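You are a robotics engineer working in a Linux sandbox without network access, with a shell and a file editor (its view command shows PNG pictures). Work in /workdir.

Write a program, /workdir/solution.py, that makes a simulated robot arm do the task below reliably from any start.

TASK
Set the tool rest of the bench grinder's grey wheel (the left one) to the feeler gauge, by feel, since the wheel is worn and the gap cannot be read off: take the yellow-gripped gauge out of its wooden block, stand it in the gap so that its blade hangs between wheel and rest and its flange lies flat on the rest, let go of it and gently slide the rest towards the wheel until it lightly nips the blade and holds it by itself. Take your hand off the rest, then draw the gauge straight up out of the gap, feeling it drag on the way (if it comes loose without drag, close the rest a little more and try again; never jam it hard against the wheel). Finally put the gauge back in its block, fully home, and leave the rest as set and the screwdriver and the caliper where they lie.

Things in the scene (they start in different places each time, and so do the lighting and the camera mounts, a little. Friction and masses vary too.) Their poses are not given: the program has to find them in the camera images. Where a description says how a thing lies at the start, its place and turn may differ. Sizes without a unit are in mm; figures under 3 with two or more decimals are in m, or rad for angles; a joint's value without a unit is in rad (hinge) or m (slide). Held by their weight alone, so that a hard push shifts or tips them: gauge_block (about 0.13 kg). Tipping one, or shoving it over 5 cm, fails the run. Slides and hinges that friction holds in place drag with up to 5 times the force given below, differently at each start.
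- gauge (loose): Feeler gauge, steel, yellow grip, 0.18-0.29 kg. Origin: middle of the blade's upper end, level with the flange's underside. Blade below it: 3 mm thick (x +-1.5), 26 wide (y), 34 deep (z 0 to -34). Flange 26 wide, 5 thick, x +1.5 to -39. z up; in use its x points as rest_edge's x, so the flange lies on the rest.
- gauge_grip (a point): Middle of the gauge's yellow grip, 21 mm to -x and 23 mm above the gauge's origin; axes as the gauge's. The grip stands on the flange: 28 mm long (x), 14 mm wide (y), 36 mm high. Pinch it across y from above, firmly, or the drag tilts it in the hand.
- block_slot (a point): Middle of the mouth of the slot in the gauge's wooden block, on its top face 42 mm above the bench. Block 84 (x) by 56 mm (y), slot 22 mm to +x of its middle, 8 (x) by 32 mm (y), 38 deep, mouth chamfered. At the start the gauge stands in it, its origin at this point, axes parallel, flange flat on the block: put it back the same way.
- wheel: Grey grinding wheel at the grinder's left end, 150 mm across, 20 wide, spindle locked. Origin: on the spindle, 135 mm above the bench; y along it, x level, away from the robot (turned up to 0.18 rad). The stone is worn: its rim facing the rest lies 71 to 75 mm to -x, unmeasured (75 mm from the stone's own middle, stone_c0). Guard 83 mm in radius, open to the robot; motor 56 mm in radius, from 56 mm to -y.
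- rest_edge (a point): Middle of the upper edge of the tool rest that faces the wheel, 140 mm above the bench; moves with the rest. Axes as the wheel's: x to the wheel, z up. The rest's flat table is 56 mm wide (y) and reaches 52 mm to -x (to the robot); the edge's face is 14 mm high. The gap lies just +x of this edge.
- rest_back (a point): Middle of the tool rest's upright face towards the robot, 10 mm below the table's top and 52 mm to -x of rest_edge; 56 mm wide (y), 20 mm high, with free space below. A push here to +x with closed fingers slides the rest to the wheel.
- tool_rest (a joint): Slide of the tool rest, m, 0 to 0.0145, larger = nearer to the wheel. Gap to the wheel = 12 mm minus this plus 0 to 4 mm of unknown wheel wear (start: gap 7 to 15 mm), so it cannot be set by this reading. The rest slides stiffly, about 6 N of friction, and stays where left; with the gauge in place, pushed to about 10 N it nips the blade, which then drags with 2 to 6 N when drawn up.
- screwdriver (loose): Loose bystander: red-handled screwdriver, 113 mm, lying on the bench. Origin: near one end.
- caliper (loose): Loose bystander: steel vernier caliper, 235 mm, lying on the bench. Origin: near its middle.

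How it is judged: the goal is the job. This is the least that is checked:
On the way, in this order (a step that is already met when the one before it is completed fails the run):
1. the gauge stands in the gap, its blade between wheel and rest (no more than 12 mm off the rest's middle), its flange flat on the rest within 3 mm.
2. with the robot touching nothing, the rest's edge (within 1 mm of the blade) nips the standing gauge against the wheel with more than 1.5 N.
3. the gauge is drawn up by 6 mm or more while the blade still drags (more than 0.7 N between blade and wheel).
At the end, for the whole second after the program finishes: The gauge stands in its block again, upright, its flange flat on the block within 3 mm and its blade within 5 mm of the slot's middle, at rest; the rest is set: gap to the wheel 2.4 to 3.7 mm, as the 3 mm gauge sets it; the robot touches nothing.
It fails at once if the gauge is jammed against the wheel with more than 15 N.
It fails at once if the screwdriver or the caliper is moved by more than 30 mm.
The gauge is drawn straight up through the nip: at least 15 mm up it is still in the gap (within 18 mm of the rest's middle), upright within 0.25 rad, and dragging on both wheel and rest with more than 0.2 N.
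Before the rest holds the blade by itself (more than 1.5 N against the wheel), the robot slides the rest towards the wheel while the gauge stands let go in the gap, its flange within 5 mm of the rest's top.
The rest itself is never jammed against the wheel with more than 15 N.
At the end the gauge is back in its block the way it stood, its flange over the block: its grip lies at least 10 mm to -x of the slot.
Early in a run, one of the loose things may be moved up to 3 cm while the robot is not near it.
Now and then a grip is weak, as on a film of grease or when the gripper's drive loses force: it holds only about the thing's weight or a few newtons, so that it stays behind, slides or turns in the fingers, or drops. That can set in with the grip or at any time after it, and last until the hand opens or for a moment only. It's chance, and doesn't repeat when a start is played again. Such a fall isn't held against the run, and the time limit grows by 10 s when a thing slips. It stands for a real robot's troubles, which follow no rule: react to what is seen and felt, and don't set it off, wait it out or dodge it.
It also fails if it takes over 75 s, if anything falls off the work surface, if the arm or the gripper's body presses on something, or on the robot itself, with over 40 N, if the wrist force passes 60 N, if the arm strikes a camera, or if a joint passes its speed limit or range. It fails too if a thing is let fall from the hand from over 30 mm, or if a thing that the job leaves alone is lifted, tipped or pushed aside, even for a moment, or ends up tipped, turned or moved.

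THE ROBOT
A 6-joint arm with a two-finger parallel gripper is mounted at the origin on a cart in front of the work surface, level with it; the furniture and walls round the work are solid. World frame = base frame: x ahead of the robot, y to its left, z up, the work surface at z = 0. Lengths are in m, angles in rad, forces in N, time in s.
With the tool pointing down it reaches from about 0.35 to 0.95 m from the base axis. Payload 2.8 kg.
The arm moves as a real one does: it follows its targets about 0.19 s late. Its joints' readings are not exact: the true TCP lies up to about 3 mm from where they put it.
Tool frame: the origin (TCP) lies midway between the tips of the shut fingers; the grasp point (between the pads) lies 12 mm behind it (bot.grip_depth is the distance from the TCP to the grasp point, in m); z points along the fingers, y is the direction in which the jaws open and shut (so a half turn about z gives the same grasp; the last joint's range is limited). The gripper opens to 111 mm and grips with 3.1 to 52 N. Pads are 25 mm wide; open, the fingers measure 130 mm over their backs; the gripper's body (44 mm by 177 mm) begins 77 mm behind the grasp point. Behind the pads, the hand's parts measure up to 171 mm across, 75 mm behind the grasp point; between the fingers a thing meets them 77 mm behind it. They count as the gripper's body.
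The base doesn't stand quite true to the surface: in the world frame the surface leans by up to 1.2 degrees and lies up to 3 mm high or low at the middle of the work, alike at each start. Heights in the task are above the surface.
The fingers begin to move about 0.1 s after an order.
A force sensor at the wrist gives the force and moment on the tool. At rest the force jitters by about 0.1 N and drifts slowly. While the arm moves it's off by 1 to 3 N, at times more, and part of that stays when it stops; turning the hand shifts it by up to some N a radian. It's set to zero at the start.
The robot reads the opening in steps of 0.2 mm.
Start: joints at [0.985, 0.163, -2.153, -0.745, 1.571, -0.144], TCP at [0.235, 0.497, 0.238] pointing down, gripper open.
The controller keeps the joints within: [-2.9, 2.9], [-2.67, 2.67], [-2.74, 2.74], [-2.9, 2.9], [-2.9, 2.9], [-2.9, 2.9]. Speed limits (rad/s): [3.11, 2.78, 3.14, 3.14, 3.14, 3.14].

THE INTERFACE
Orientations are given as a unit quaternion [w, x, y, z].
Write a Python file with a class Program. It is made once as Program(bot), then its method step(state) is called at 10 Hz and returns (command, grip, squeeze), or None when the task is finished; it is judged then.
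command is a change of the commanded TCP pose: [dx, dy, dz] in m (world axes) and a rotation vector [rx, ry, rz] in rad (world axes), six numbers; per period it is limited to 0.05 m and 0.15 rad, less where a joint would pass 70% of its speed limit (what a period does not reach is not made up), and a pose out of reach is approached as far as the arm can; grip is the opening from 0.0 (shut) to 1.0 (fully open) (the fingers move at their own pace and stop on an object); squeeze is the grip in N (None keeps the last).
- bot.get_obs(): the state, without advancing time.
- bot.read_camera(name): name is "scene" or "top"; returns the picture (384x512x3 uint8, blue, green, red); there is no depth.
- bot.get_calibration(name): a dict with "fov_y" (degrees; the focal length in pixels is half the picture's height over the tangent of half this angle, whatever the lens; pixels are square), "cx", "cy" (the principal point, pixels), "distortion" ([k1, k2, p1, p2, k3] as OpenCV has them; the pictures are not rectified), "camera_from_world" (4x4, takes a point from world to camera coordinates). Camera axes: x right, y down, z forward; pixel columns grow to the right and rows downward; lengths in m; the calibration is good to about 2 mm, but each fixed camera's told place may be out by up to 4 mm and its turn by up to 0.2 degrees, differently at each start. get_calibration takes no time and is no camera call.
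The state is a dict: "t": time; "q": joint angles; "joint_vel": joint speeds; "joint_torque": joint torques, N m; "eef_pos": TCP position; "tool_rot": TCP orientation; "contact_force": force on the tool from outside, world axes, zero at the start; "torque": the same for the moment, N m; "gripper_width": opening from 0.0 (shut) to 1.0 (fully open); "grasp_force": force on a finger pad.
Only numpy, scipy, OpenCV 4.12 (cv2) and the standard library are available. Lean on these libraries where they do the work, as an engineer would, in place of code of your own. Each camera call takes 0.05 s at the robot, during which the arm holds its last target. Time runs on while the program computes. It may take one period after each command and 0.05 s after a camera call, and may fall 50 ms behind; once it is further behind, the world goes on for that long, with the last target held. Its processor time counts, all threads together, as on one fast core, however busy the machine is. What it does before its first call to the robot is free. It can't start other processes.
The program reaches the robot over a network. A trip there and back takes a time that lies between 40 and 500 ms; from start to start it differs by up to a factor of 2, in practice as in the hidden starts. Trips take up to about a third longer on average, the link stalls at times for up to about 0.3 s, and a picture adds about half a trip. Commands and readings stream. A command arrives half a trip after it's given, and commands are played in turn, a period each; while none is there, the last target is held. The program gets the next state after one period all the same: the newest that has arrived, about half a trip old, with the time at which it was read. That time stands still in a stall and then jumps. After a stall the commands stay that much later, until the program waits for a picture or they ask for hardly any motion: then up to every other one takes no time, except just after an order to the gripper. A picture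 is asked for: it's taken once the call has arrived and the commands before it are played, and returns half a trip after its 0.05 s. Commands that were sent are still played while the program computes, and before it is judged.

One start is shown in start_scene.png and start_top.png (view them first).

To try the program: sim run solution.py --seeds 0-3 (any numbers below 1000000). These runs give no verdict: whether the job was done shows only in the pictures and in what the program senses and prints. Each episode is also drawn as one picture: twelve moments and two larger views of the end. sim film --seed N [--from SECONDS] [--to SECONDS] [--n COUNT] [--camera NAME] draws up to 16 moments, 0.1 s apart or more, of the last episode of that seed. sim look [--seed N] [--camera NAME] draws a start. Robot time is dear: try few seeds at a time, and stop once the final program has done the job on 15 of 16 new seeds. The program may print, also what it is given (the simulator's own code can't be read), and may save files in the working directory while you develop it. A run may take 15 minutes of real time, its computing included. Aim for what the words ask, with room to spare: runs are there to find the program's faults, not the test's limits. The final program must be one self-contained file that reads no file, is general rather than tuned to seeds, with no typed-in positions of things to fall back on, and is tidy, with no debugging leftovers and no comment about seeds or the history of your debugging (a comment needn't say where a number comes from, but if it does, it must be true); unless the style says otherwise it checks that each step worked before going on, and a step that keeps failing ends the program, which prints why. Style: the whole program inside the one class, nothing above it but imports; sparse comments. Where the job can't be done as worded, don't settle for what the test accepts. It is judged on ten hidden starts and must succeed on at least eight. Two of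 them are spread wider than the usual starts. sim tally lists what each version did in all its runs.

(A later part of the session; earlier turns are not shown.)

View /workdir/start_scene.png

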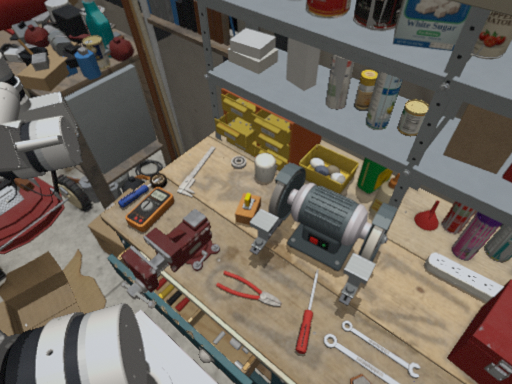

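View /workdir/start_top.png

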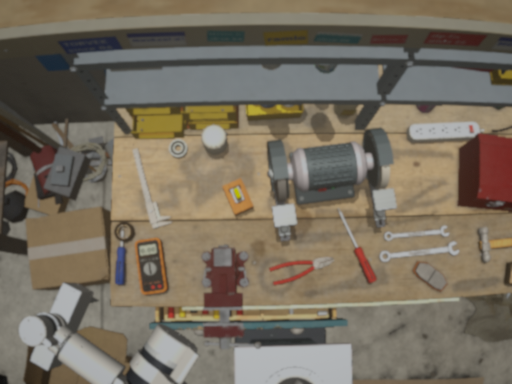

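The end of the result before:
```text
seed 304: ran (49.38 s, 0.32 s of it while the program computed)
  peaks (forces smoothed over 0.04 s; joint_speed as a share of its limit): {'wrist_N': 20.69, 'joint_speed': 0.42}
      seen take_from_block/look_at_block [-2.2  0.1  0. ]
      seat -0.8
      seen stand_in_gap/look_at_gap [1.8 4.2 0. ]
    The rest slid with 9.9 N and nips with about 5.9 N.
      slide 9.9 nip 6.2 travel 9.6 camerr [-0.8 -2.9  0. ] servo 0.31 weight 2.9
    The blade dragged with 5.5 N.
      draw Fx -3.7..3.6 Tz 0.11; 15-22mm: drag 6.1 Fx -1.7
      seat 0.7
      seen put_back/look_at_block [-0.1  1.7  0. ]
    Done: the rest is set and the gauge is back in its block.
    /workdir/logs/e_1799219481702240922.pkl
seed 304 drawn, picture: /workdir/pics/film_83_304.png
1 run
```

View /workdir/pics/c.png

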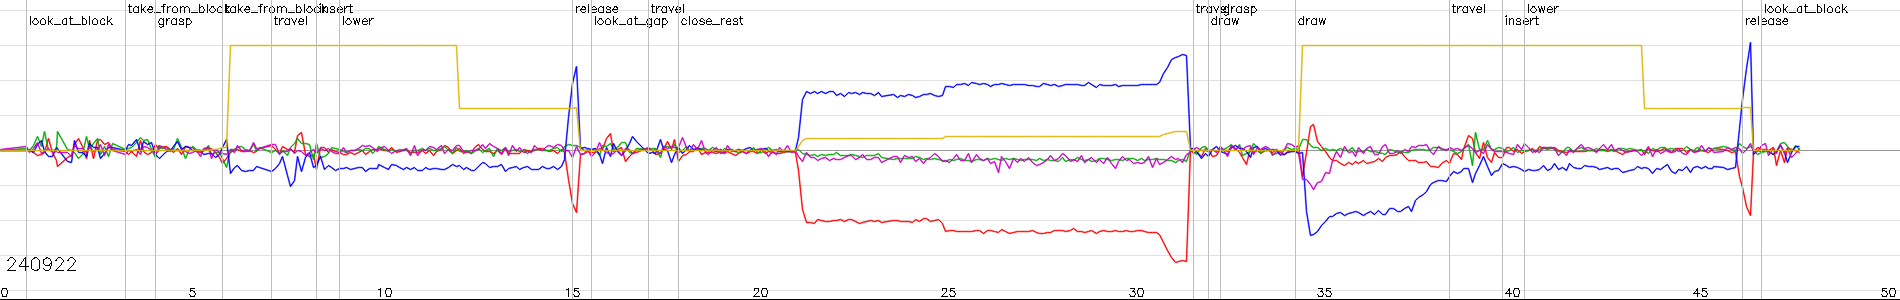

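```bash
cd /workdir; sed -n '/def travel/,$p' solution.py; awk 'length>105' solution.py; wc -l solution.py; for n in $(grep -oP '^    def \K\w+' solution.py) $(grep -oP '\b[A-Z][A-Z_]{3,}\b' solution.py | sort -u); do [ $(grep -c "\b$n\b" solution.py) -lt 2 ] && echo unused $n; done
```

```text
    def travel(self, goal):
        """Moves to the goal; if it is far off, above the rest and round the front of the wheel."""
        via = []
        shift, turn = self.difference(self.target, goal)
        if np.linalg.norm(shift[:2]) > .025 or np.linalg.norm(turn) > .2:
            via = [self.target.copy(), goal.copy()]
            inner, outer = sorted((self.local(self.rest, end[:3, 3]) for end in via), key=lambda p: p[1])
            if inner[1] < .04 < outer[1] and outer[0] - inner[0] > .3 * outer[1]:
                via.insert(1, self.average(via))
                via[1][:3, 3] = self.world(self.rest, np.array([inner[0], min(outer[1], .07), 0]))
        for waypoint in via:
            waypoint[2, 3] = max(waypoint[2, 3], self.rest[2, 3] + .085)
        yield from self.move(goal, .28, via)

    # Geometry

    @staticmethod
    def pose(position=0., yaw=0., roll=0., pitch=0.):
        pose = np.eye(4)
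        pose[:3, :3] = Rotation.from_euler("xyz", [roll, pitch, yaw]).as_matrix()
        pose[:3, 3] = position
        return pose

    @staticmethod
    def world(pose, points):
        return points @ pose[:3, :3].T + pose[:3, 3]

    @staticmethod
    def local(pose, points):
        return (points - pose[:3, 3]) @ pose[:3, :3]

    @staticmethod
    def difference(a, b):
        return b[:3, 3] - a[:3, 3], Rotation.from_matrix(b[:3, :3] @ a[:3, :3].T).as_rotvec()

    @staticmethod
    def average(poses):
        mean = np.mean(poses, axis=0)
        mean[:3, :3] = Rotation.from_matrix(np.array(poses)[:, :3, :3]).mean().as_matrix()
        return mean

    def bench(self):
        height = self.BENCH_POINT[2] - np.dot(self.BENCH_POINT[:2], self.BENCH_SLOPE)
        return self.pose([0, 0, height], 0, self.BENCH_SLOPE[1], -self.BENCH_SLOPE[0])

    # Vision

    def look(self, *cameras):
        for cam in cameras:
            self.img[cam] = np.float32(self.bot.read_camera(cam))

    def project(self, cam, points):
        cal = self.cal[cam]
        seen = self.world(cal["camera_from_world"], points)
        ray = seen[..., :2] / seen[..., 2:]
        r2 = (ray * ray).sum(-1, keepdims=True)
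        k1, k2, _, _, k3 = cal["distortion"]
        focal = len(self.img[cam]) / 2 / np.tan(np.radians(cal["fov_y"]) / 2)
        return focal * ray * (1 + r2 * (k1 + r2 * (k2 + r2 * k3))) + [cal["cx"], cal["cy"]]

    def plan_view(self, cam, height):
        x, y = np.mgrid[.34:.78:.002, -.42:.54:.002]
        grid = np.dstack([x, y, np.full_like(x, height)])
        pixels = np.float32(self.project(cam, self.world(self.bench(), grid)))
        return grid, cv2.remap(self.img[cam], pixels, None, cv2.INTER_LINEAR)

    @staticmethod
    def match_rectangle(plan, size, yaw):
        u, v = np.mgrid[-32:33, -32:33] * .002
        c, s = np.cos(yaw), np.sin(yaw)
        outside = np.maximum(abs(c * u + s * v) - size[0] / 2, abs(c * v - s * u) - size[1] / 2)
        inner, ring = outside < 0, (outside > 0) & (outside < .008)
        return cv2.filter2D(plan, -1, np.float32(inner / inner.sum() - ring / ring.sum()))

    def best_match(self, scores, grid, yaws):
        k, i, j = np.unravel_index(np.argmax(scores), np.shape(scores))
        return self.bench() @ self.pose(grid[i, j], yaws[k])

    def find_rest(self):
        """Finds the pair of pale tables that both cameras see at the same height."""
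        pale = []
        for cam in self.CAMERAS:
            grid, plan = self.plan_view(cam, self.REST_TOP)
            pale.append(plan[..., 0] / np.median(plan[..., 0]))
        yaws, scores = np.arange(-.4, .41, .04), []
        for yaw in yaws:
            left = self.match_rectangle(np.minimum(*pale), (.052, .056), yaw)
            cells = np.rint(self.world(self.pose(yaw=yaw), self.RIGHT_REST)[:2] / .002)
            right = np.roll(cv2.dilate(left, np.ones((7, 5))), -cells.astype(int), (0, 1))
            scores.append(left + right - abs(left - right) / 2)
        guess = self.best_match(scores, grid, yaws) @ self.pose([.026, 0, 0])
        lefts = [self.fit_table(cam, guess) for cam in self.CAMERAS]
        rights = [self.fit_table(cam, guess @ self.pose(self.RIGHT_REST)) for cam in self.CAMERAS]
        rest = self.average(lefts + rights)
        rest[:3, 3] = self.average(lefts)[:3, 3]
        skew = self.local(rest, self.average(rights)[:3, 3]) - self.RIGHT_REST
        self.rest = rest @ self.pose(yaw=-skew[0] / self.RIGHT_REST[1] / 2)
        # Shift the cameras so that they agree on where the rest is.
        for cal, seen in zip(self.cal.values(), lefts):
            cal["camera_from_world"] = cal["camera_from_world"] @ self.pose((seen - rest)[:3, 3])

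    def fit_table(self, cam, pose):
        sides = np.roll(self.TABLE, -1, 0) - self.TABLE
        points = (self.TABLE + np.linspace(.06, .94, 18)[:, None, None] * sides).reshape(-1, 3)
        onward = points + .01 * np.tile(sides, (18, 1))
        for reach in (3.5, 2., 1.5):
            pixels = self.project(cam, self.world(pose, points))
            along = self.project(cam, self.world(pose, onward)) - pixels
            outward = along[:, ::-1] * [-1, 1] / np.linalg.norm(along, axis=1, keepdims=True)
            steps = np.arange(-reach - .5, reach + .51, .125)
            probes = np.float32(pixels[:, None] + steps[:, None] * outward[:, None])
            profile = cv2.remap(self.img[cam], probes, None, cv2.INTER_CUBIC)[..., 0]
            fall = profile[:, :-8] - profile[:, 8:]
            edge = pixels + steps[4:-4][fall.argmax(1), None] * outward
            weight = np.clip(fall.max(1) / 20, 0, 1)

            def misfit(d):
                moved = pose @ self.pose([d[0], d[1], 0], d[2])
                return weight * ((self.project(cam, self.world(moved, points)) - edge) * outward).sum(1)

            fit = least_squares(misfit, np.zeros(3), x_scale=[.001, .001, .03],
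                                loss="soft_l1", f_scale=.3, max_nfev=8)
            pose = pose @ self.pose([*fit.x[:2], 0], fit.x[2])
        if np.mean(weight * (abs(fit.fun) < .7)) < .5:
            raise self.Setback("the tool rests are not seen clearly")
        return pose

    def find_block(self):
        grid, plan = self.plan_view("top", self.BLOCK_TOP)
        disc = cv2.getStructuringElement(cv2.MORPH_ELLIPSE, (21, 21))
        orange = cv2.morphologyEx(np.minimum(plan @ self.ORANGE, 70), cv2.MORPH_CLOSE, disc)
        if self.block is None:
            yellow = self.plan_view("top", self.BLOCK_TOP + self.GRIP[2][1])[1] @ self.YELLOW
            likely = cv2.dilate(yellow, np.ones((7, 7))) > 40
        else:
            likely = np.linalg.norm(grid - self.block[:3, 3], axis=2) < .08
        yaws = np.arange(-1.2, 1.21, .15)
        scores = [self.match_rectangle(orange, (.084, .056), yaw) * likely for yaw in yaws]
        guess = self.best_match(scores, grid, yaws) @ self.pose([.022, 0, 0])
        above, quality = self.fit_block("top", self.fit_block("top", guess)[0])
        if quality < .6:
            raise self.Setback("the gauge's block is not seen clearly")
        aside = self.fit_block("scene", above)[0]
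        shift, turn = np.linalg.norm(self.difference(above, aside), axis=1)
        self.block = self.average([above, aside]) if shift < .003 and turn < .03 else above

    def fit_block(self, cam, pose):
        """Fits a blurred drawing of the block's faces; returns the pose and the share explained."""
        quads = self.faces(cam, self.BLOCK, pose)
        low = np.maximum(quads.min((0, 1)).astype(int) - 4, 0)
        high = np.minimum(quads.max((0, 1)).astype(int) + 6, self.img[cam].shape[1::-1])
        pixels = np.mgrid[low[0]:high[0], low[1]:high[1]].reshape(2, -1).T
        pixels = pixels[self.inset(quads, pixels).min(1).max(0) > -4]
        for part in (self.GRIP, self.FLANGE):
            pixels = pixels[self.inset(self.faces(cam, part, pose), pixels).min(1).max(0) < -2]
        seen = self.img[cam][pixels[:, 1], pixels[:, 0]] @ self.ORANGE

        def misfit(d):
            moved = pose @ self.pose([d[0], d[1], 0], d[2])
            soft = expit(self.inset(self.faces(cam, self.BLOCK, moved), pixels) * d[3])
            cover = np.clip(soft[:, :2] + soft[:, 2:] - 1, 0, 1).prod(1)
            drawing = np.vstack([cover, np.ones(len(seen))]).T
            return drawing @ np.linalg.lstsq(drawing, seen, rcond=None)[0] - seen

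        fit = least_squares(misfit, [0, 0, 0, 2.], x_scale=[.001, .001, .03, .5],
                            loss="soft_l1", f_scale=5, max_nfev=12, ftol=1e-3)
        return pose @ self.pose([*fit.x[:2], 0], fit.x[2]), 1 - fit.fun.var() / seen.var()

    def faces(self, cam, box, pose):
        eye = np.linalg.inv(self.cal[cam]["camera_from_world"] @ pose)[:3, 3]
        quads = []
        for axis, (low, high) in enumerate(box):
            if not low <= eye[axis] <= high:
                u, v = box[(axis + 1) % 3], box[(axis + 2) % 3]
                level, order = (high, 1) if eye[axis] > high else (low, -1)
                corners = [[level, u[i], v[j]] for i, j in ((0, 0), (0, 1), (1, 1), (1, 0))]
                quads.append(np.roll(corners, axis, 1)[::order])
        return self.project(cam, self.world(pose, np.array(quads)))

    @staticmethod
    def inset(quads, pixels):
        sides = np.roll(quads, -1, 1) - quads
        inward = sides[..., ::-1] * [-1, 1] / np.linalg.norm(sides, axis=2, keepdims=True)
        return inward @ pixels.T - (inward * quads).sum(2)[..., None]

    def learn_colours(self):
        """Finds a colour axis that is blind to steel and wood, and masks other yellow things."""
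        for cam, img in self.img.items():
            spots = [self.world(self.rest, np.mean(self.TABLE, axis=0)),
                     self.world(self.block, np.array([-.052, -.01, 0]))]
            steel, wood = (cv2.getRectSubPix(img, (5, 5), tuple(pixel)).mean((0, 1))
                           for pixel in self.project(cam, np.array(spots)))
            axis = np.cross(steel, wood)
            axis /= -axis[0]
            bench = self.plan_view(cam, 0.)[1]
            axis[1] -= np.median(bench @ axis / (bench[..., 1] + 1))
            self.yellow_axis[cam] = axis
            clutter = cv2.dilate(np.uint8(self.yellowness(cam) > .3), np.ones((5, 5)))
            for stand in (self.block, self.rest):
                pixel = self.project(cam, self.world(stand, self.GRIP_MIDDLE))
                cv2.circle(clutter, pixel.astype(int), 18, 0, -1)
            self.clutter[cam] = clutter > 0

    def yellowness(self, cam):
        blue, green, red = cv2.split(self.img[cam])
        hue = self.img[cam] @ self.yellow_axis[cam] / (green + 15)
        return np.clip((hue - .07) / .06, 0, 1) * (red - blue > .35 * green + 10)

    def off_block(self, cam):
        return np.linalg.norm(self.see_grip([cam], self.block, "xy"))

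    def see_grip(self, cameras, expected, axes):
        """Returns the gauge's shift along the named axes of a pose, infinite if it is not seen."""
        directions, centres = np.eye(3)[["xyz".index(axis) for axis in axes]], []
        for cam in cameras:
            yellow = self.yellowness(cam) * ~self.clutter[cam]
            labels, count = ndimage.label(yellow > .3)
            blobs = 1 + np.flatnonzero(ndimage.sum_labels(yellow, labels, range(1, count + 1)) > 20)
            if not blobs.size:
                return np.full(3, np.inf)
            found = np.fliplr(ndimage.center_of_mass(yellow, labels, blobs))
            miss = found - self.project(cam, self.world(expected, self.GRIP_MIDDLE))
            centres.append(found[np.linalg.norm(miss, axis=1).argmin()])

        def misfit(d):
            middle = self.world(expected, self.GRIP_MIDDLE + d @ directions)
            return np.ravel([self.project(cam, middle) for cam in cameras]) - np.ravel(centres)

        return least_squares(misfit, np.zeros(len(directions)), method="lm").x @ directions
                self.target[:3, :3] = Rotation.from_rotvec(share * turn).as_matrix() @ self.target[:3, :3]
647 solution.py
unused __init__
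unused INTER_CUBIC
unused INTER_LINEAR
unused MORPH_CLOSE
unused MORPH_ELLIPSE
```

```bash
cd /workdir && awk 'length>100{print FILENAME":"FNR": "length}' solution.py; cat solution.py
```

```text
solution.py:48: 103
solution.py:231: 101
solution.py:416: 106
solution.py:425: 105
solution.py:537: 104
import cv2
import numpy as np
from scipy import ndimage
from scipy.optimize import least_squares
from scipy.spatial.transform import Rotation
from scipy.special import expit


class Program:
    """Sets a grinder's tool rest to a feeler gauge. Poses are 4x4 matrices."""

    CAMERAS = ("scene", "top")
    BENCH_POINT, BENCH_SLOPE = (.55, 0., -.0035), (.017, .011)  # the cell's measured lean
    SHELF_FRONT = .724  # the hand must stay short of this x
    BLOCK_TOP, REST_TOP = .042, .140
    RIGHT_REST = np.array([.008, -.259, 0])  # from the left one

    # Shapes, about the slot, the gauge's origin and the rest's edge
    BLOCK = ((-.064, .020), (-.028, .028), (-.042, 0.))
    GRIP = ((-.035, -.007), (-.007, .007), (.005, .041))
    FLANGE = ((-.039, .005), (-.014, .014), (0., .005))
    TABLE = np.array([[0, -.028, 0], [0, .028, 0], [-.052, .028, 0], [-.052, -.028, 0]])
    GRIP_MIDDLE = np.array([-.020, 0, .026])  # as seen: the lit top stands out
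    ORANGE, YELLOW = np.float32([0, -1, 1]), np.float32([-1, 2, -1])

    # The TCP in the gauge's frame, for the pinches across y and for the crosswise one
    PINCH, HIGH_PINCH = np.array([-.019, 0, .017]), np.array([-.019, 0, .024])
    CROSS_PINCH = np.array([-.021, 0, .022])
    HALF_PAD, STROKE = .0125, .111
    HARDEST, FIRM, YIELDING, LOOSE = 52., 45., 18., 4.
    ATTEMPTS = 6

    class Setback(Exception):
        """A step did not work."""

    class Impasse(Exception):
        """Trying again would not help."""

    def __init__(self, bot):
        cv2.setNumThreads(1)
        self.bot = bot
        self.cal = {cam: dict(bot.get_calibration(cam)) for cam in self.CAMERAS}
        self.img, self.yellow_axis, self.clutter = {}, {}, {}
        self.state, self.fresh = bot.get_obs(), True
        self.forces = [self.state["contact_force"]]
        self.home = self.pose(self.state["eef_pos"], roll=np.pi)
        self.target = self.home.copy()
        self.target[:3, :3] = Rotation.from_quat(self.state["tool_rot"], scalar_first=True).as_matrix()
        self.opening, self.squeeze = self.STROKE, self.FIRM
        self.tcp = self.PINCH
        self.crosswise = 0  # quarter turns of the hand on the grip

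        self.rest = self.block = self.gauge = None
        self.place = None  # of the gauge: "block", "hand", "gap" or unknown
        self.nipped = self.proven = self.side_view = self.cramped = False
        self.sliding_force = self.rest_travel = None
        self.nip_force = 3.
        self.weight = 0.
        self.setbacks = 0
        self.camera_error = np.zeros(3)  # felt minus seen, in the rest's axes
        self.servo_error = 0.  # read minus commanded, along the rest's x
        self.job = self.run()

    def step(self, state):
        self.fresh = state["t"] > self.state["t"]
        self.state = state
        if self.fresh:
            self.forces.append(state["contact_force"])
        before = self.target.copy()
        try:
            next(self.job)
        except StopIteration:
            return None
        shift, turn = self.difference(before, self.target)
        return np.r_[shift, turn], self.opening / self.STROKE, self.squeeze

    # The job

    def run(self):
        while self.setbacks < self.ATTEMPTS:
            try:
                while not (self.proven and self.place == "block"):
                    yield from self.next_stage()
                print("Done: the rest is set and the gauge is back in its block.")
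                return
            except self.Setback as setback:
                why = str(setback)
                self.setbacks += 1
                print(f"Setback at {self.state['t']:.1f} s: {why}.")
            except self.Impasse as impasse:
                why = str(impasse)
                break
        print(f"Giving up: {why}.")

    def next_stage(self):
        if self.place == "block":
            return self.take_from_block()
        if self.place == "hand":
            return self.put_back() if self.proven else self.stand_in_gap()
        if self.place == "gap":
            return self.draw() if self.nipped else self.close_rest()
        return self.survey()

    def survey(self):
        first = not self.clutter
        if not first:
            self.opening = .034
            yield from self.wait(3)
            yield from self.travel(self.home)
            yield from self.wait(2)
        self.look(*self.CAMERAS)
        if first:
            self.find_rest()
        self.find_block()
        if first:
            self.learn_colours()
        x, y, z = self.see_grip(self.CAMERAS, self.rest, "xyz")
        # The grinder can hide the block from the side, so that view only vetoes a near miss.
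        if self.off_block("top") < .009 and not .014 < self.off_block("scene") < .03:
            self.place, self.side_view = "block", self.off_block("scene") < .004
        elif -.003 < x < .02 and abs(y) < .012 and -.006 < z < .032:
            self.place, self.proven = "gap", False
            self.gauge = self.in_gap(y + self.camera_error[1], z if z > .004 else 0.)
        else:
            raise self.Setback("the gauge stands neither in its block nor in the gap")

    def take_from_block(self):
        self.plan_grip()
        self.opening, self.crosswise = (.05, 1) if self.cramped else (.038, 0)
        yield from self.look_at_block()
        if self.side_view and self.off_block("scene") > (.01 if self.setbacks else .006):
            raise self.Setback("the gauge is not where it was seen")
        yield from self.move(self.pinch(self.block, x=-.003, z=.04))
        yield from self.grasp(self.block)
        yield from self.wait(2)
        yield from self.move(self.pinch(self.block, z=.012), .02)
        if self.grip_is_weak():
            yield from self.set_down(self.block)
            self.place = "block"
            raise self.Setback("no firm hold on the gauge")
        self.place = "hand"
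        yield from self.move(self.pinch(self.block, z=.04), .06)

    def stand_in_gap(self):
        self.gauge = self.in_gap()
        loaded = yield from self.insert(self.gauge, [(x, 0) for x in (0, .005, -.005, .01, -.01)])
        yield from self.release()
        self.weight = np.clip((self.force(2) - loaded)[2], 1.7, 2.9)
        if self.crosswise:  # centre it while it is still loose
            yield from self.regrasp(self.gauge, 0)
            yield from self.release()
        shift = yield from self.look_at_gap("xy")
        if np.linalg.norm(shift) > .014:
            raise self.Setback("the gauge does not stand in the gap")
        self.camera_error[1] -= np.clip(.7 * shift[1], -.003, .003)
        self.place = "gap"

    def close_rest(self):
        """Slides the rest until the push rises above the force that merely slides it."""
        first = self.rest_travel is None
        back = self.rest @ self.pose([-.052 - self.HALF_PAD, 0, -.015], roll=np.pi)
        start, speed = (-.01, .004) if first else (self.rest_travel - .0025, .0008)
        self.opening, self.squeeze, self.crosswise = 0., self.FIRM, 0
        yield from self.travel(back @ self.pose([-.02, 0, 0]))
        yield from self.move(back @ self.pose([start, 0, 0]), .02)
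        yield from self.wait(3)
        zero, ahead, trail = self.force(3), self.rest[:3, 0], []
        while True:
            push = (zero - self.force()) @ ahead
            x = self.local(back, self.state["eef_pos"])[0]
            if push > 3:
                trail.append((x, push))
                speed = min(speed, .0015)
            else:
                trail.clear()
            slid = [force for at, force in trail if trail[0][0] + .0006 < at < x - .0003]
            if speed > .001 and len(slid) >= 3:
                self.sliding_force = np.median(slid[-12:])
            rise = push - self.sliding_force if self.sliding_force else 0.
            if rise > self.nip_force:
                break
            if rise > .8 or speed < .001:
                speed = .0003 if rise > 2 else .0008
            if np.linalg.norm(self.force()) > 54 or x > .025:
                yield from self.move(self.target @ self.pose([-.012, 0, 0]), .03)
                raise self.Setback("the rest does not close on the blade")
            self.target[:3, 3] += ahead * speed * .1
            yield from self.wait(1)
        yield from self.wait(3)
        self.rest_travel = self.local(back, self.state["eef_pos"])[0]
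        if first:
            self.camera_error[0] = trail[0][0]
        self.gauge = self.in_gap(*self.local(self.rest, self.gauge[:3, 3])[1:])
        self.nipped = True
        nip = (zero - self.force()) @ ahead - self.sliding_force
        print(f"The rest slid with {self.sliding_force:.1f} N and nips with about {nip:.1f} N.")
        yield from self.move(self.target @ self.pose([-.012, 0, 0]), .03)

    def draw(self):
        behind = self.pinch(self.gauge, x=-.06, z=-.006)
        yield from self.travel(behind)
        self.opening = .04
        yield from self.wait(3)
        yield from self.grasp(self.gauge)
        empty, axes = self.force(3), self.rest[:3, :3]
        raised = self.local(self.rest, self.gauge[:3, 3])[2]
        lead, lift, follow, twist, drags = .0017, 0., 0., 0., []
        for beat in range(70):
            side, across, up = (self.force() - empty) @ axes
            x, _, z = self.local(self.gauge, self.state["eef_pos"]) - self.tcp
            if z > .002:
                self.place = "hand"
                drags.append(-up - self.weight)
            if drags and raised + z > .032:
                self.proven = True
                print(f"The blade dragged with {np.median(drags):.1f} N.")
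                return
            if raised + z < .022:
                if beat > 5 and self.grip_is_weak():
                    yield from self.stand_again("no firm hold on the gauge")
                if len(drags) >= 4 and np.median(drags[-4:]) < 1 + .25 * abs(side):
                    self.nipped, self.nip_force = False, min(self.nip_force + 1.5, 6)
                    yield from self.stand_again("the gauge came up without drag")
                if beat > 1:
                    follow = x - self.servo_error
            # A downward load bends the arm backwards, which would drag the rest open. The
            # target therefore leads forwards and upwards, and gives way to push and twist.
            lift += 0. if beat < 2 else .0004 if beat < 9 else .001
            moment = self.state["torque"] @ axes[:, 2] + across * self.tcp[0]
            twist += .01 * self.excess(moment, .025)
            hand = self.pose(self.tcp + [follow + lead, 0, lift + lead], roll=np.pi, pitch=-3 * lead)
            self.target = self.gauge @ self.pose(yaw=twist) @ hand
            lead = (.9 if side > 3.5 else .65) * lead + 2.5e-5 * (side + 1)
            yield from self.wait(1)
        yield from self.stand_again("the gauge cannot be drawn up")

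    def stand_again(self, why):
        yield from self.set_down(self.gauge)
        self.gauge = self.in_gap(self.local(self.rest, self.gauge[:3, 3])[1])
        raised = (yield from self.look_at_gap("z"))[2]
        if -.008 < raised < .03:
            self.place = "gap"
            self.gauge = self.gauge @ self.pose([0, 0, raised if raised > .004 else 0.])
        raise self.Setback(why)

    def put_back(self):
        if self.cramped and not self.crosswise:
            yield from self.change_grip()
        slot = self.pose(self.rest[:3, :3] @ self.camera_error) @ self.block
        search = [(0, 0), (.004, 0), (-.004, 0), (0, .004), (0, -.004), (.008, 0), (-.008, 0)]
        yield from self.insert(slot @ self.pose([.001, 0, 0]), search)
        yield from self.release()
        yield from self.look_at_block()
        if self.off_block("scene") > .009:
            raise self.Setback("the gauge is not seen in its block")
        self.place = "block"

    def change_grip(self):
        """Hangs the gauge on the rest's left side and takes it again crosswise."""
        perch = self.rest @ self.pose([self.rest_travel - .034, .037, 0], yaw=np.pi / 2)
        yield from self.insert(perch, [(0, 0)], hover=.015)
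        yield from self.release()
        yield from self.regrasp(perch, -1)
        self.place = "hand"

    def plan_grip(self):
        """Picks the pinch with which the gripper's body clears grinder and shelf at the block."""
        square = np.mgrid[-1:1:31j, -1:1:31j, 0:1].reshape(3, -1).T
        bodies = [self.world(self.block, self.CROSS_PINCH + square * half)
                  for half in ([.022, .0885, 0], [.0885, .022, 0])]
        room = []
        for body in bodies:
            x, y, _ = self.local(self.rest, body).T
            from_wheel = np.maximum(y - .02, .003 - x).min()
            room.append(from_wheel if body[:, 0].max() < self.SHELF_FRONT else -1)
        if max(room) < 0:
            raise self.Impasse("the hand does not fit between the block, the grinder and the shelf")
        self.cramped = room[0] < min(.008, room[1])
        over_rest = not self.cramped and self.local(self.rest, bodies[0])[:, 1].min() < .036
        self.tcp = self.HIGH_PINCH if over_rest else self.PINCH

    def look_at_block(self):
        self.place = None
        yield from self.move(self.pinch(self.block, z=.17))
        yield from self.wait(2)
        self.look("scene")

    def look_at_gap(self, axes):
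        yield from self.move(self.pinch(self.gauge, x=-.04, z=.035), .12)
        self.opening = 0.
        yield from self.move(self.pinch(self.rest, x=-.065, z=.085), .12)
        yield from self.wait(2)
        self.look("scene")
        expected = self.pose(self.rest[:3, :3] @ -self.camera_error) @ self.gauge
        return self.see_grip(["scene"], expected, axes)

    # Handling the gauge

    def in_gap(self, y=0., z=0.):
        x = .004 if self.rest_travel is None else self.rest_travel + .0015
        return self.rest @ self.pose([x, y, z])

    def pinch(self, gauge, x=0., z=0.):
        tcp = self.CROSS_PINCH if self.crosswise else self.tcp
        return gauge @ self.pose(tcp + [x, 0, z], yaw=self.crosswise * np.pi / 2, roll=np.pi)

    def grasp(self, gauge):
        """Comes up to the grip from below, so that the joints' friction is already reversed."""
        yield from self.move(self.pinch(gauge, x=-.003, z=-.007), .06)
        self.opening = .042 if self.crosswise else .022
        yield from self.move(self.pinch(gauge), .015)
        yield from self.wait(3)
        self.opening, self.squeeze = 0., self.FIRM
        yield from self.wait(1)

    def regrasp(self, gauge, crosswise):
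        yield from self.move(self.pose([0, 0, .04]) @ self.target)
        self.opening, self.crosswise = .045, crosswise
        yield from self.move(self.pinch(gauge, z=.037))
        yield from self.grasp(gauge)
        yield from self.wait(4)

    def grip_is_weak(self):
        return self.state["grasp_force"] < .8 * self.FIRM or self.width() < .011
< truncated lines 330-352 >
...er = height + .008
            yield from self.move(self.pinch(spot, z=hover), .05)
        raise self.Setback("the blade does not find its opening")

    def lower(self, spot, zero):
        """Lowers the gauge until it meets something and returns its height above the spot."""
        axes, seated, blocked, errors = spot[:3, :3], self.pinch(spot)[:3, 3], 0, []
        while True:
            side, _, up = (self.force() - zero) @ axes
            asked = (self.target[:3, 3] - seated) @ axes
            reached = (self.state["eef_pos"] - seated) @ axes
            level = asked[2]
            blocked = blocked + 1 if up > (2. if level < .003 else 3.) else 0
            if blocked > 1 or up > 5 or level < -.01:
                break
            if reached[2] < .028:
                self.squeeze = self.YIELDING
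            if level < .032 and abs(side) < 1:
                errors.append(reached[0] - asked[0])
            if not blocked:
                speed = .003 if level < .003 else .016 if .006 < level < .029 else .008
                give = 1e-4 * self.excess(side, 1.2)
                self.target[:3, 3] += axes @ [give, 0, -speed * .1]
            yield from self.wait(1)
        if errors and not self.nipped:
            self.servo_error = np.median(errors)
        return reached[2]

    # Motion and touch

    def force(self, samples=1):
        return np.mean(self.forces[-samples:], axis=0)

    def width(self):
        return self.state["gripper_width"] * self.STROKE

    @staticmethod
    def excess(value, band):
        return value - np.clip(value, -band, band)

    def tick(self):
        yield
        if self.place == "hand" and self.width() < .008:
            self.place = None
            raise self.Setback("the gauge slipped out of the fingers")
        if self.place == "hand" and self.squeeze == self.FIRM and self.grip_is_weak():
            self.squeeze = self.HARDEST

    def wait(self, readings):
        while readings:
            yield from self.tick()
            readings -= self.fresh

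    def move(self, goal, speed=.22, via=()):
        """Runs eased legs, each starting as the one before it tails off."""
        poses = [self.target.copy(), *via, goal]
        legs, begin, end = [], 0., 0.
        for shift, turn in map(self.difference, poses, poses[1:]):
            distance = np.linalg.norm(shift)
            duration = max(distance / speed, 2.1 * np.sqrt(distance), np.linalg.norm(turn) / .8,
                           .01 if via else .4)
            legs.append((begin, duration, shift, turn))
            end = max(end, begin + duration)
            begin += max(.7 * duration, duration - .3)
        for now in np.arange(.1, end + .099, .1):
            self.target = poses[0].copy()
            for begin, duration, shift, turn in legs:
                share = (1 - np.cos(np.pi * np.clip((now - begin) / duration, 0, 1))) / 2
                self.target[:3, 3] += share * shift
                self.target[:3, :3] = Rotation.from_rotvec(share * turn).as_matrix() @ self.target[:3, :3]
            yield from self.tick()

    def travel(self, goal):
        """Moves to the goal; if it is far off, above the rest and round the front of the wheel."""
        via = []
        shift, turn = self.difference(self.target, goal)
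        if np.linalg.norm(shift[:2]) > .025 or np.linalg.norm(turn) > .2:
            via = [self.target.copy(), goal.copy()]
            inner, outer = sorted((self.local(self.rest, end[:3, 3]) for end in via), key=lambda p: p[1])
            if inner[1] < .04 < outer[1] and outer[0] - inner[0] > .3 * outer[1]:
                via.insert(1, self.average(via))
                via[1][:3, 3] = self.world(self.rest, np.array([inner[0], min(outer[1], .07), 0]))
        for waypoint in via:
            waypoint[2, 3] = max(waypoint[2, 3], self.rest[2, 3] + .085)
        yield from self.move(goal, .28, via)

    # Geometry

    @staticmethod
    def pose(position=0., yaw=0., roll=0., pitch=0.):
        pose = np.eye(4)
        pose[:3, :3] = Rotation.from_euler("xyz", [roll, pitch, yaw]).as_matrix()
        pose[:3, 3] = position
        return pose

    @staticmethod
    def world(pose, points):
        return points @ pose[:3, :3].T + pose[:3, 3]

    @staticmethod
    def local(pose, points):
        return (points - pose[:3, 3]) @ pose[:3, :3]

    @staticmethod
    def difference(a, b):
        return b[:3, 3] - a[:3, 3], Rotation.from_matrix(b[:3, :3] @ a[:3, :3].T).as_rotvec()

    @staticmethod
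    def average(poses):
        mean = np.mean(poses, axis=0)
        mean[:3, :3] = Rotation.from_matrix(np.array(poses)[:, :3, :3]).mean().as_matrix()
        return mean

    def bench(self):
        height = self.BENCH_POINT[2] - np.dot(self.BENCH_POINT[:2], self.BENCH_SLOPE)
        return self.pose([0, 0, height], 0, self.BENCH_SLOPE[1], -self.BENCH_SLOPE[0])

    # Vision

    def look(self, *cameras):
        for cam in cameras:
            self.img[cam] = np.float32(self.bot.read_camera(cam))

    def project(self, cam, points):
        cal = self.cal[cam]
        seen = self.world(cal["camera_from_world"], points)
        ray = seen[..., :2] / seen[..., 2:]
        r2 = (ray * ray).sum(-1, keepdims=True)
        k1, k2, _, _, k3 = cal["distortion"]
        focal = len(self.img[cam]) / 2 / np.tan(np.radians(cal["fov_y"]) / 2)
        return focal * ray * (1 + r2 * (k1 + r2 * (k2 + r2 * k3))) + [cal["cx"], cal["cy"]]

    def plan_view(self, cam, height):
        x, y = np.mgrid[.34:.78:.002, -.42:.54:.002]
        grid = np.dstack([x, y, np.full_like(x, height)])
        pixels = np.float32(self.project(cam, self.world(self.bench(), grid)))
        return grid, cv2.remap(self.img[cam], pixels, None, cv2.INTER_LINEAR)

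    @staticmethod
    def match_rectangle(plan, size, yaw):
        u, v = np.mgrid[-32:33, -32:33] * .002
        c, s = np.cos(yaw), np.sin(yaw)
        outside = np.maximum(abs(c * u + s * v) - size[0] / 2, abs(c * v - s * u) - size[1] / 2)
        inner, ring = outside < 0, (outside > 0) & (outside < .008)
        return cv2.filter2D(plan, -1, np.float32(inner / inner.sum() - ring / ring.sum()))

    def best_match(self, scores, grid, yaws):
        k, i, j = np.unravel_index(np.argmax(scores), np.shape(scores))
        return self.bench() @ self.pose(grid[i, j], yaws[k])

    def find_rest(self):
        """Finds the pair of pale tables that both cameras see at the same height."""
        pale = []
        for cam in self.CAMERAS:
            grid, plan = self.plan_view(cam, self.REST_TOP)
            pale.append(plan[..., 0] / np.median(plan[..., 0]))
        yaws, scores = np.arange(-.4, .41, .04), []
        for yaw in yaws:
            left = self.match_rectangle(np.minimum(*pale), (.052, .056), yaw)
            cells = np.rint(self.world(self.pose(yaw=yaw), self.RIGHT_REST)[:2] / .002)
            right = np.roll(cv2.dilate(left, np.ones((7, 5))), -cells.astype(int), (0, 1))
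            scores.append(left + right - abs(left - right) / 2)
        guess = self.best_match(scores, grid, yaws) @ self.pose([.026, 0, 0])
        lefts = [self.fit_table(cam, guess) for cam in self.CAMERAS]
        rights = [self.fit_table(cam, guess @ self.pose(self.RIGHT_REST)) for cam in self.CAMERAS]
        rest = self.average(lefts + rights)
        rest[:3, 3] = self.average(lefts)[:3, 3]
        skew = self.local(rest, self.average(rights)[:3, 3]) - self.RIGHT_REST
        self.rest = rest @ self.pose(yaw=-skew[0] / self.RIGHT_REST[1] / 2)
        # Shift the cameras so that they agree on where the rest is.
        for cal, seen in zip(self.cal.values(), lefts):
            cal["camera_from_world"] = cal["camera_from_world"] @ self.pose((seen - rest)[:3, 3])

    def fit_table(self, cam, pose):
        sides = np.roll(self.TABLE, -1, 0) - self.TABLE
        points = (self.TABLE + np.linspace(.06, .94, 18)[:, None, None] * sides).reshape(-1, 3)
        onward = points + .01 * np.tile(sides, (18, 1))
        for reach in (3.5, 2., 1.5):
            pixels = self.project(cam, self.world(pose, points))
            along = self.project(cam, self.world(pose, onward)) - pixels
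            outward = along[:, ::-1] * [-1, 1] / np.linalg.norm(along, axis=1, keepdims=True)
            steps = np.arange(-reach - .5, reach + .51, .125)
            probes = np.float32(pixels[:, None] + steps[:, None] * outward[:, None])
            profile = cv2.remap(self.img[cam], probes, None, cv2.INTER_CUBIC)[..., 0]
            fall = profile[:, :-8] - profile[:, 8:]
            edge = pixels + steps[4:-4][fall.argmax(1), None] * outward
            weight = np.clip(fall.max(1) / 20, 0, 1)

            def misfit(d):
                moved = pose @ self.pose([d[0], d[1], 0], d[2])
                return weight * ((self.project(cam, self.world(moved, points)) - edge) * outward).sum(1)

            fit = least_squares(misfit, np.zeros(3), x_scale=[.001, .001, .03],
                                loss="soft_l1", f_scale=.3, max_nfev=8)
            pose = pose @ self.pose([*fit.x[:2], 0], fit.x[2])
        if np.mean(weight * (abs(fit.fun) < .7)) < .5:
            raise self.Setback("the tool rests are not seen clearly")
        return pose

    def find_block(self):
        grid, plan = self.plan_view("top", self.BLOCK_TOP)
        disc = cv2.getStructuringElement(cv2.MORPH_ELLIPSE, (21, 21))
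        orange = cv2.morphologyEx(np.minimum(plan @ self.ORANGE, 70), cv2.MORPH_CLOSE, disc)
        if self.block is None:
            yellow = self.plan_view("top", self.BLOCK_TOP + self.GRIP[2][1])[1] @ self.YELLOW
            likely = cv2.dilate(yellow, np.ones((7, 7))) > 40
        else:
            likely = np.linalg.norm(grid - self.block[:3, 3], axis=2) < .08
        yaws = np.arange(-1.2, 1.21, .15)
        scores = [self.match_rectangle(orange, (.084, .056), yaw) * likely for yaw in yaws]
        guess = self.best_match(scores, grid, yaws) @ self.pose([.022, 0, 0])
        above, quality = self.fit_block("top", self.fit_block("top", guess)[0])
        if quality < .6:
            raise self.Setback("the gauge's block is not seen clearly")
        aside = self.fit_block("scene", above)[0]
        shift, turn = np.linalg.norm(self.difference(above, aside), axis=1)
        self.block = self.average([above, aside]) if shift < .003 and turn < .03 else above

    def fit_block(self, cam, pose):
        """Fits a blurred drawing of the block's faces; returns the pose and the share explained."""
        quads = self.faces(cam, self.BLOCK, pose)
        low = np.maximum(quads.min((0, 1)).astype(int) - 4, 0)
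        high = np.minimum(quads.max((0, 1)).astype(int) + 6, self.img[cam].shape[1::-1])
        pixels = np.mgrid[low[0]:high[0], low[1]:high[1]].reshape(2, -1).T
        pixels = pixels[self.inset(quads, pixels).min(1).max(0) > -4]
        for part in (self.GRIP, self.FLANGE):
            pixels = pixels[self.inset(self.faces(cam, part, pose), pixels).min(1).max(0) < -2]
        seen = self.img[cam][pixels[:, 1], pixels[:, 0]] @ self.ORANGE

        def misfit(d):
            moved = pose @ self.pose([d[0], d[1], 0], d[2])
            soft = expit(self.inset(self.faces(cam, self.BLOCK, moved), pixels) * d[3])
            cover = np.clip(soft[:, :2] + soft[:, 2:] - 1, 0, 1).prod(1)
            drawing = np.vstack([cover, np.ones(len(seen))]).T
            return drawing @ np.linalg.lstsq(drawing, seen, rcond=None)[0] - seen

        fit = least_squares(misfit, [0, 0, 0, 2.], x_scale=[.001, .001, .03, .5],
                            loss="soft_l1", f_scale=5, max_nfev=12, ftol=1e-3)
        return pose @ self.pose([*fit.x[:2], 0], fit.x[2]), 1 - fit.fun.var() / seen.var()

    def faces(self, cam, box, pose):
        eye = np.linalg.inv(self.cal[cam]["camera_from_world"] @ pose)[:3, 3]
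        quads = []
        for axis, (low, high) in enumerate(box):
            if not low <= eye[axis] <= high:
                u, v = box[(axis + 1) % 3], box[(axis + 2) % 3]
                level, order = (high, 1) if eye[axis] > high else (low, -1)
                corners = [[level, u[i], v[j]] for i, j in ((0, 0), (0, 1), (1, 1), (1, 0))]
                quads.append(np.roll(corners, axis, 1)[::order])
        return self.project(cam, self.world(pose, np.array(quads)))

    @staticmethod
    def inset(quads, pixels):
        sides = np.roll(quads, -1, 1) - quads
        inward = sides[..., ::-1] * [-1, 1] / np.linalg.norm(sides, axis=2, keepdims=True)
        return inward @ pixels.T - (inward * quads).sum(2)[..., None]

    def learn_colours(self):
        """Finds a colour axis that is blind to steel and wood, and masks other yellow things."""
        for cam, img in self.img.items():
            spots = [self.world(self.rest, np.mean(self.TABLE, axis=0)),
                     self.world(self.block, np.array([-.052, -.01, 0]))]
            steel, wood = (cv2.getRectSubPix(img, (5, 5), tuple(pixel)).mean((0, 1))
                           for pixel in self.project(cam, np.array(spots)))
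            axis = np.cross(steel, wood)
            axis /= -axis[0]
            bench = self.plan_view(cam, 0.)[1]
            axis[1] -= np.median(bench @ axis / (bench[..., 1] + 1))
            self.yellow_axis[cam] = axis
            clutter = cv2.dilate(np.uint8(self.yellowness(cam) > .3), np.ones((5, 5)))
            for stand in (self.block, self.rest):
                pixel = self.project(cam, self.world(stand, self.GRIP_MIDDLE))
                cv2.circle(clutter, pixel.astype(int), 18, 0, -1)
            self.clutter[cam] = clutter > 0

    def yellowness(self, cam):
        blue, green, red = cv2.split(self.img[cam])
        hue = self.img[cam] @ self.yellow_axis[cam] / (green + 15)
        return np.clip((hue - .07) / .06, 0, 1) * (red - blue > .35 * green + 10)

    def off_block(self, cam):
        return np.linalg.norm(self.see_grip([cam], self.block, "xy"))

    def see_grip(self, cameras, expected, axes):
        """Returns the gauge's shift along the named axes of a pose, infinite if it is not seen."""
        directions, centres = np.eye(3)[["xyz".index(axis) for axis in axes]], []
        for cam in cameras:
            yellow = self.yellowness(cam) * ~self.clutter[cam]
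            labels, count = ndimage.label(yellow > .3)
            blobs = 1 + np.flatnonzero(ndimage.sum_labels(yellow, labels, range(1, count + 1)) > 20)
            if not blobs.size:
                return np.full(3, np.inf)
            found = np.fliplr(ndimage.center_of_mass(yellow, labels, blobs))
            miss = found - self.project(cam, self.world(expected, self.GRIP_MIDDLE))
            centres.append(found[np.linalg.norm(miss, axis=1).argmin()])

        def misfit(d):
            middle = self.world(expected, self.GRIP_MIDDLE + d @ directions)
            return np.ravel([self.project(cam, middle) for cam in cameras]) - np.ravel(centres)

        return least_squares(misfit, np.zeros(len(directions)), method="lm").x @ directions
```

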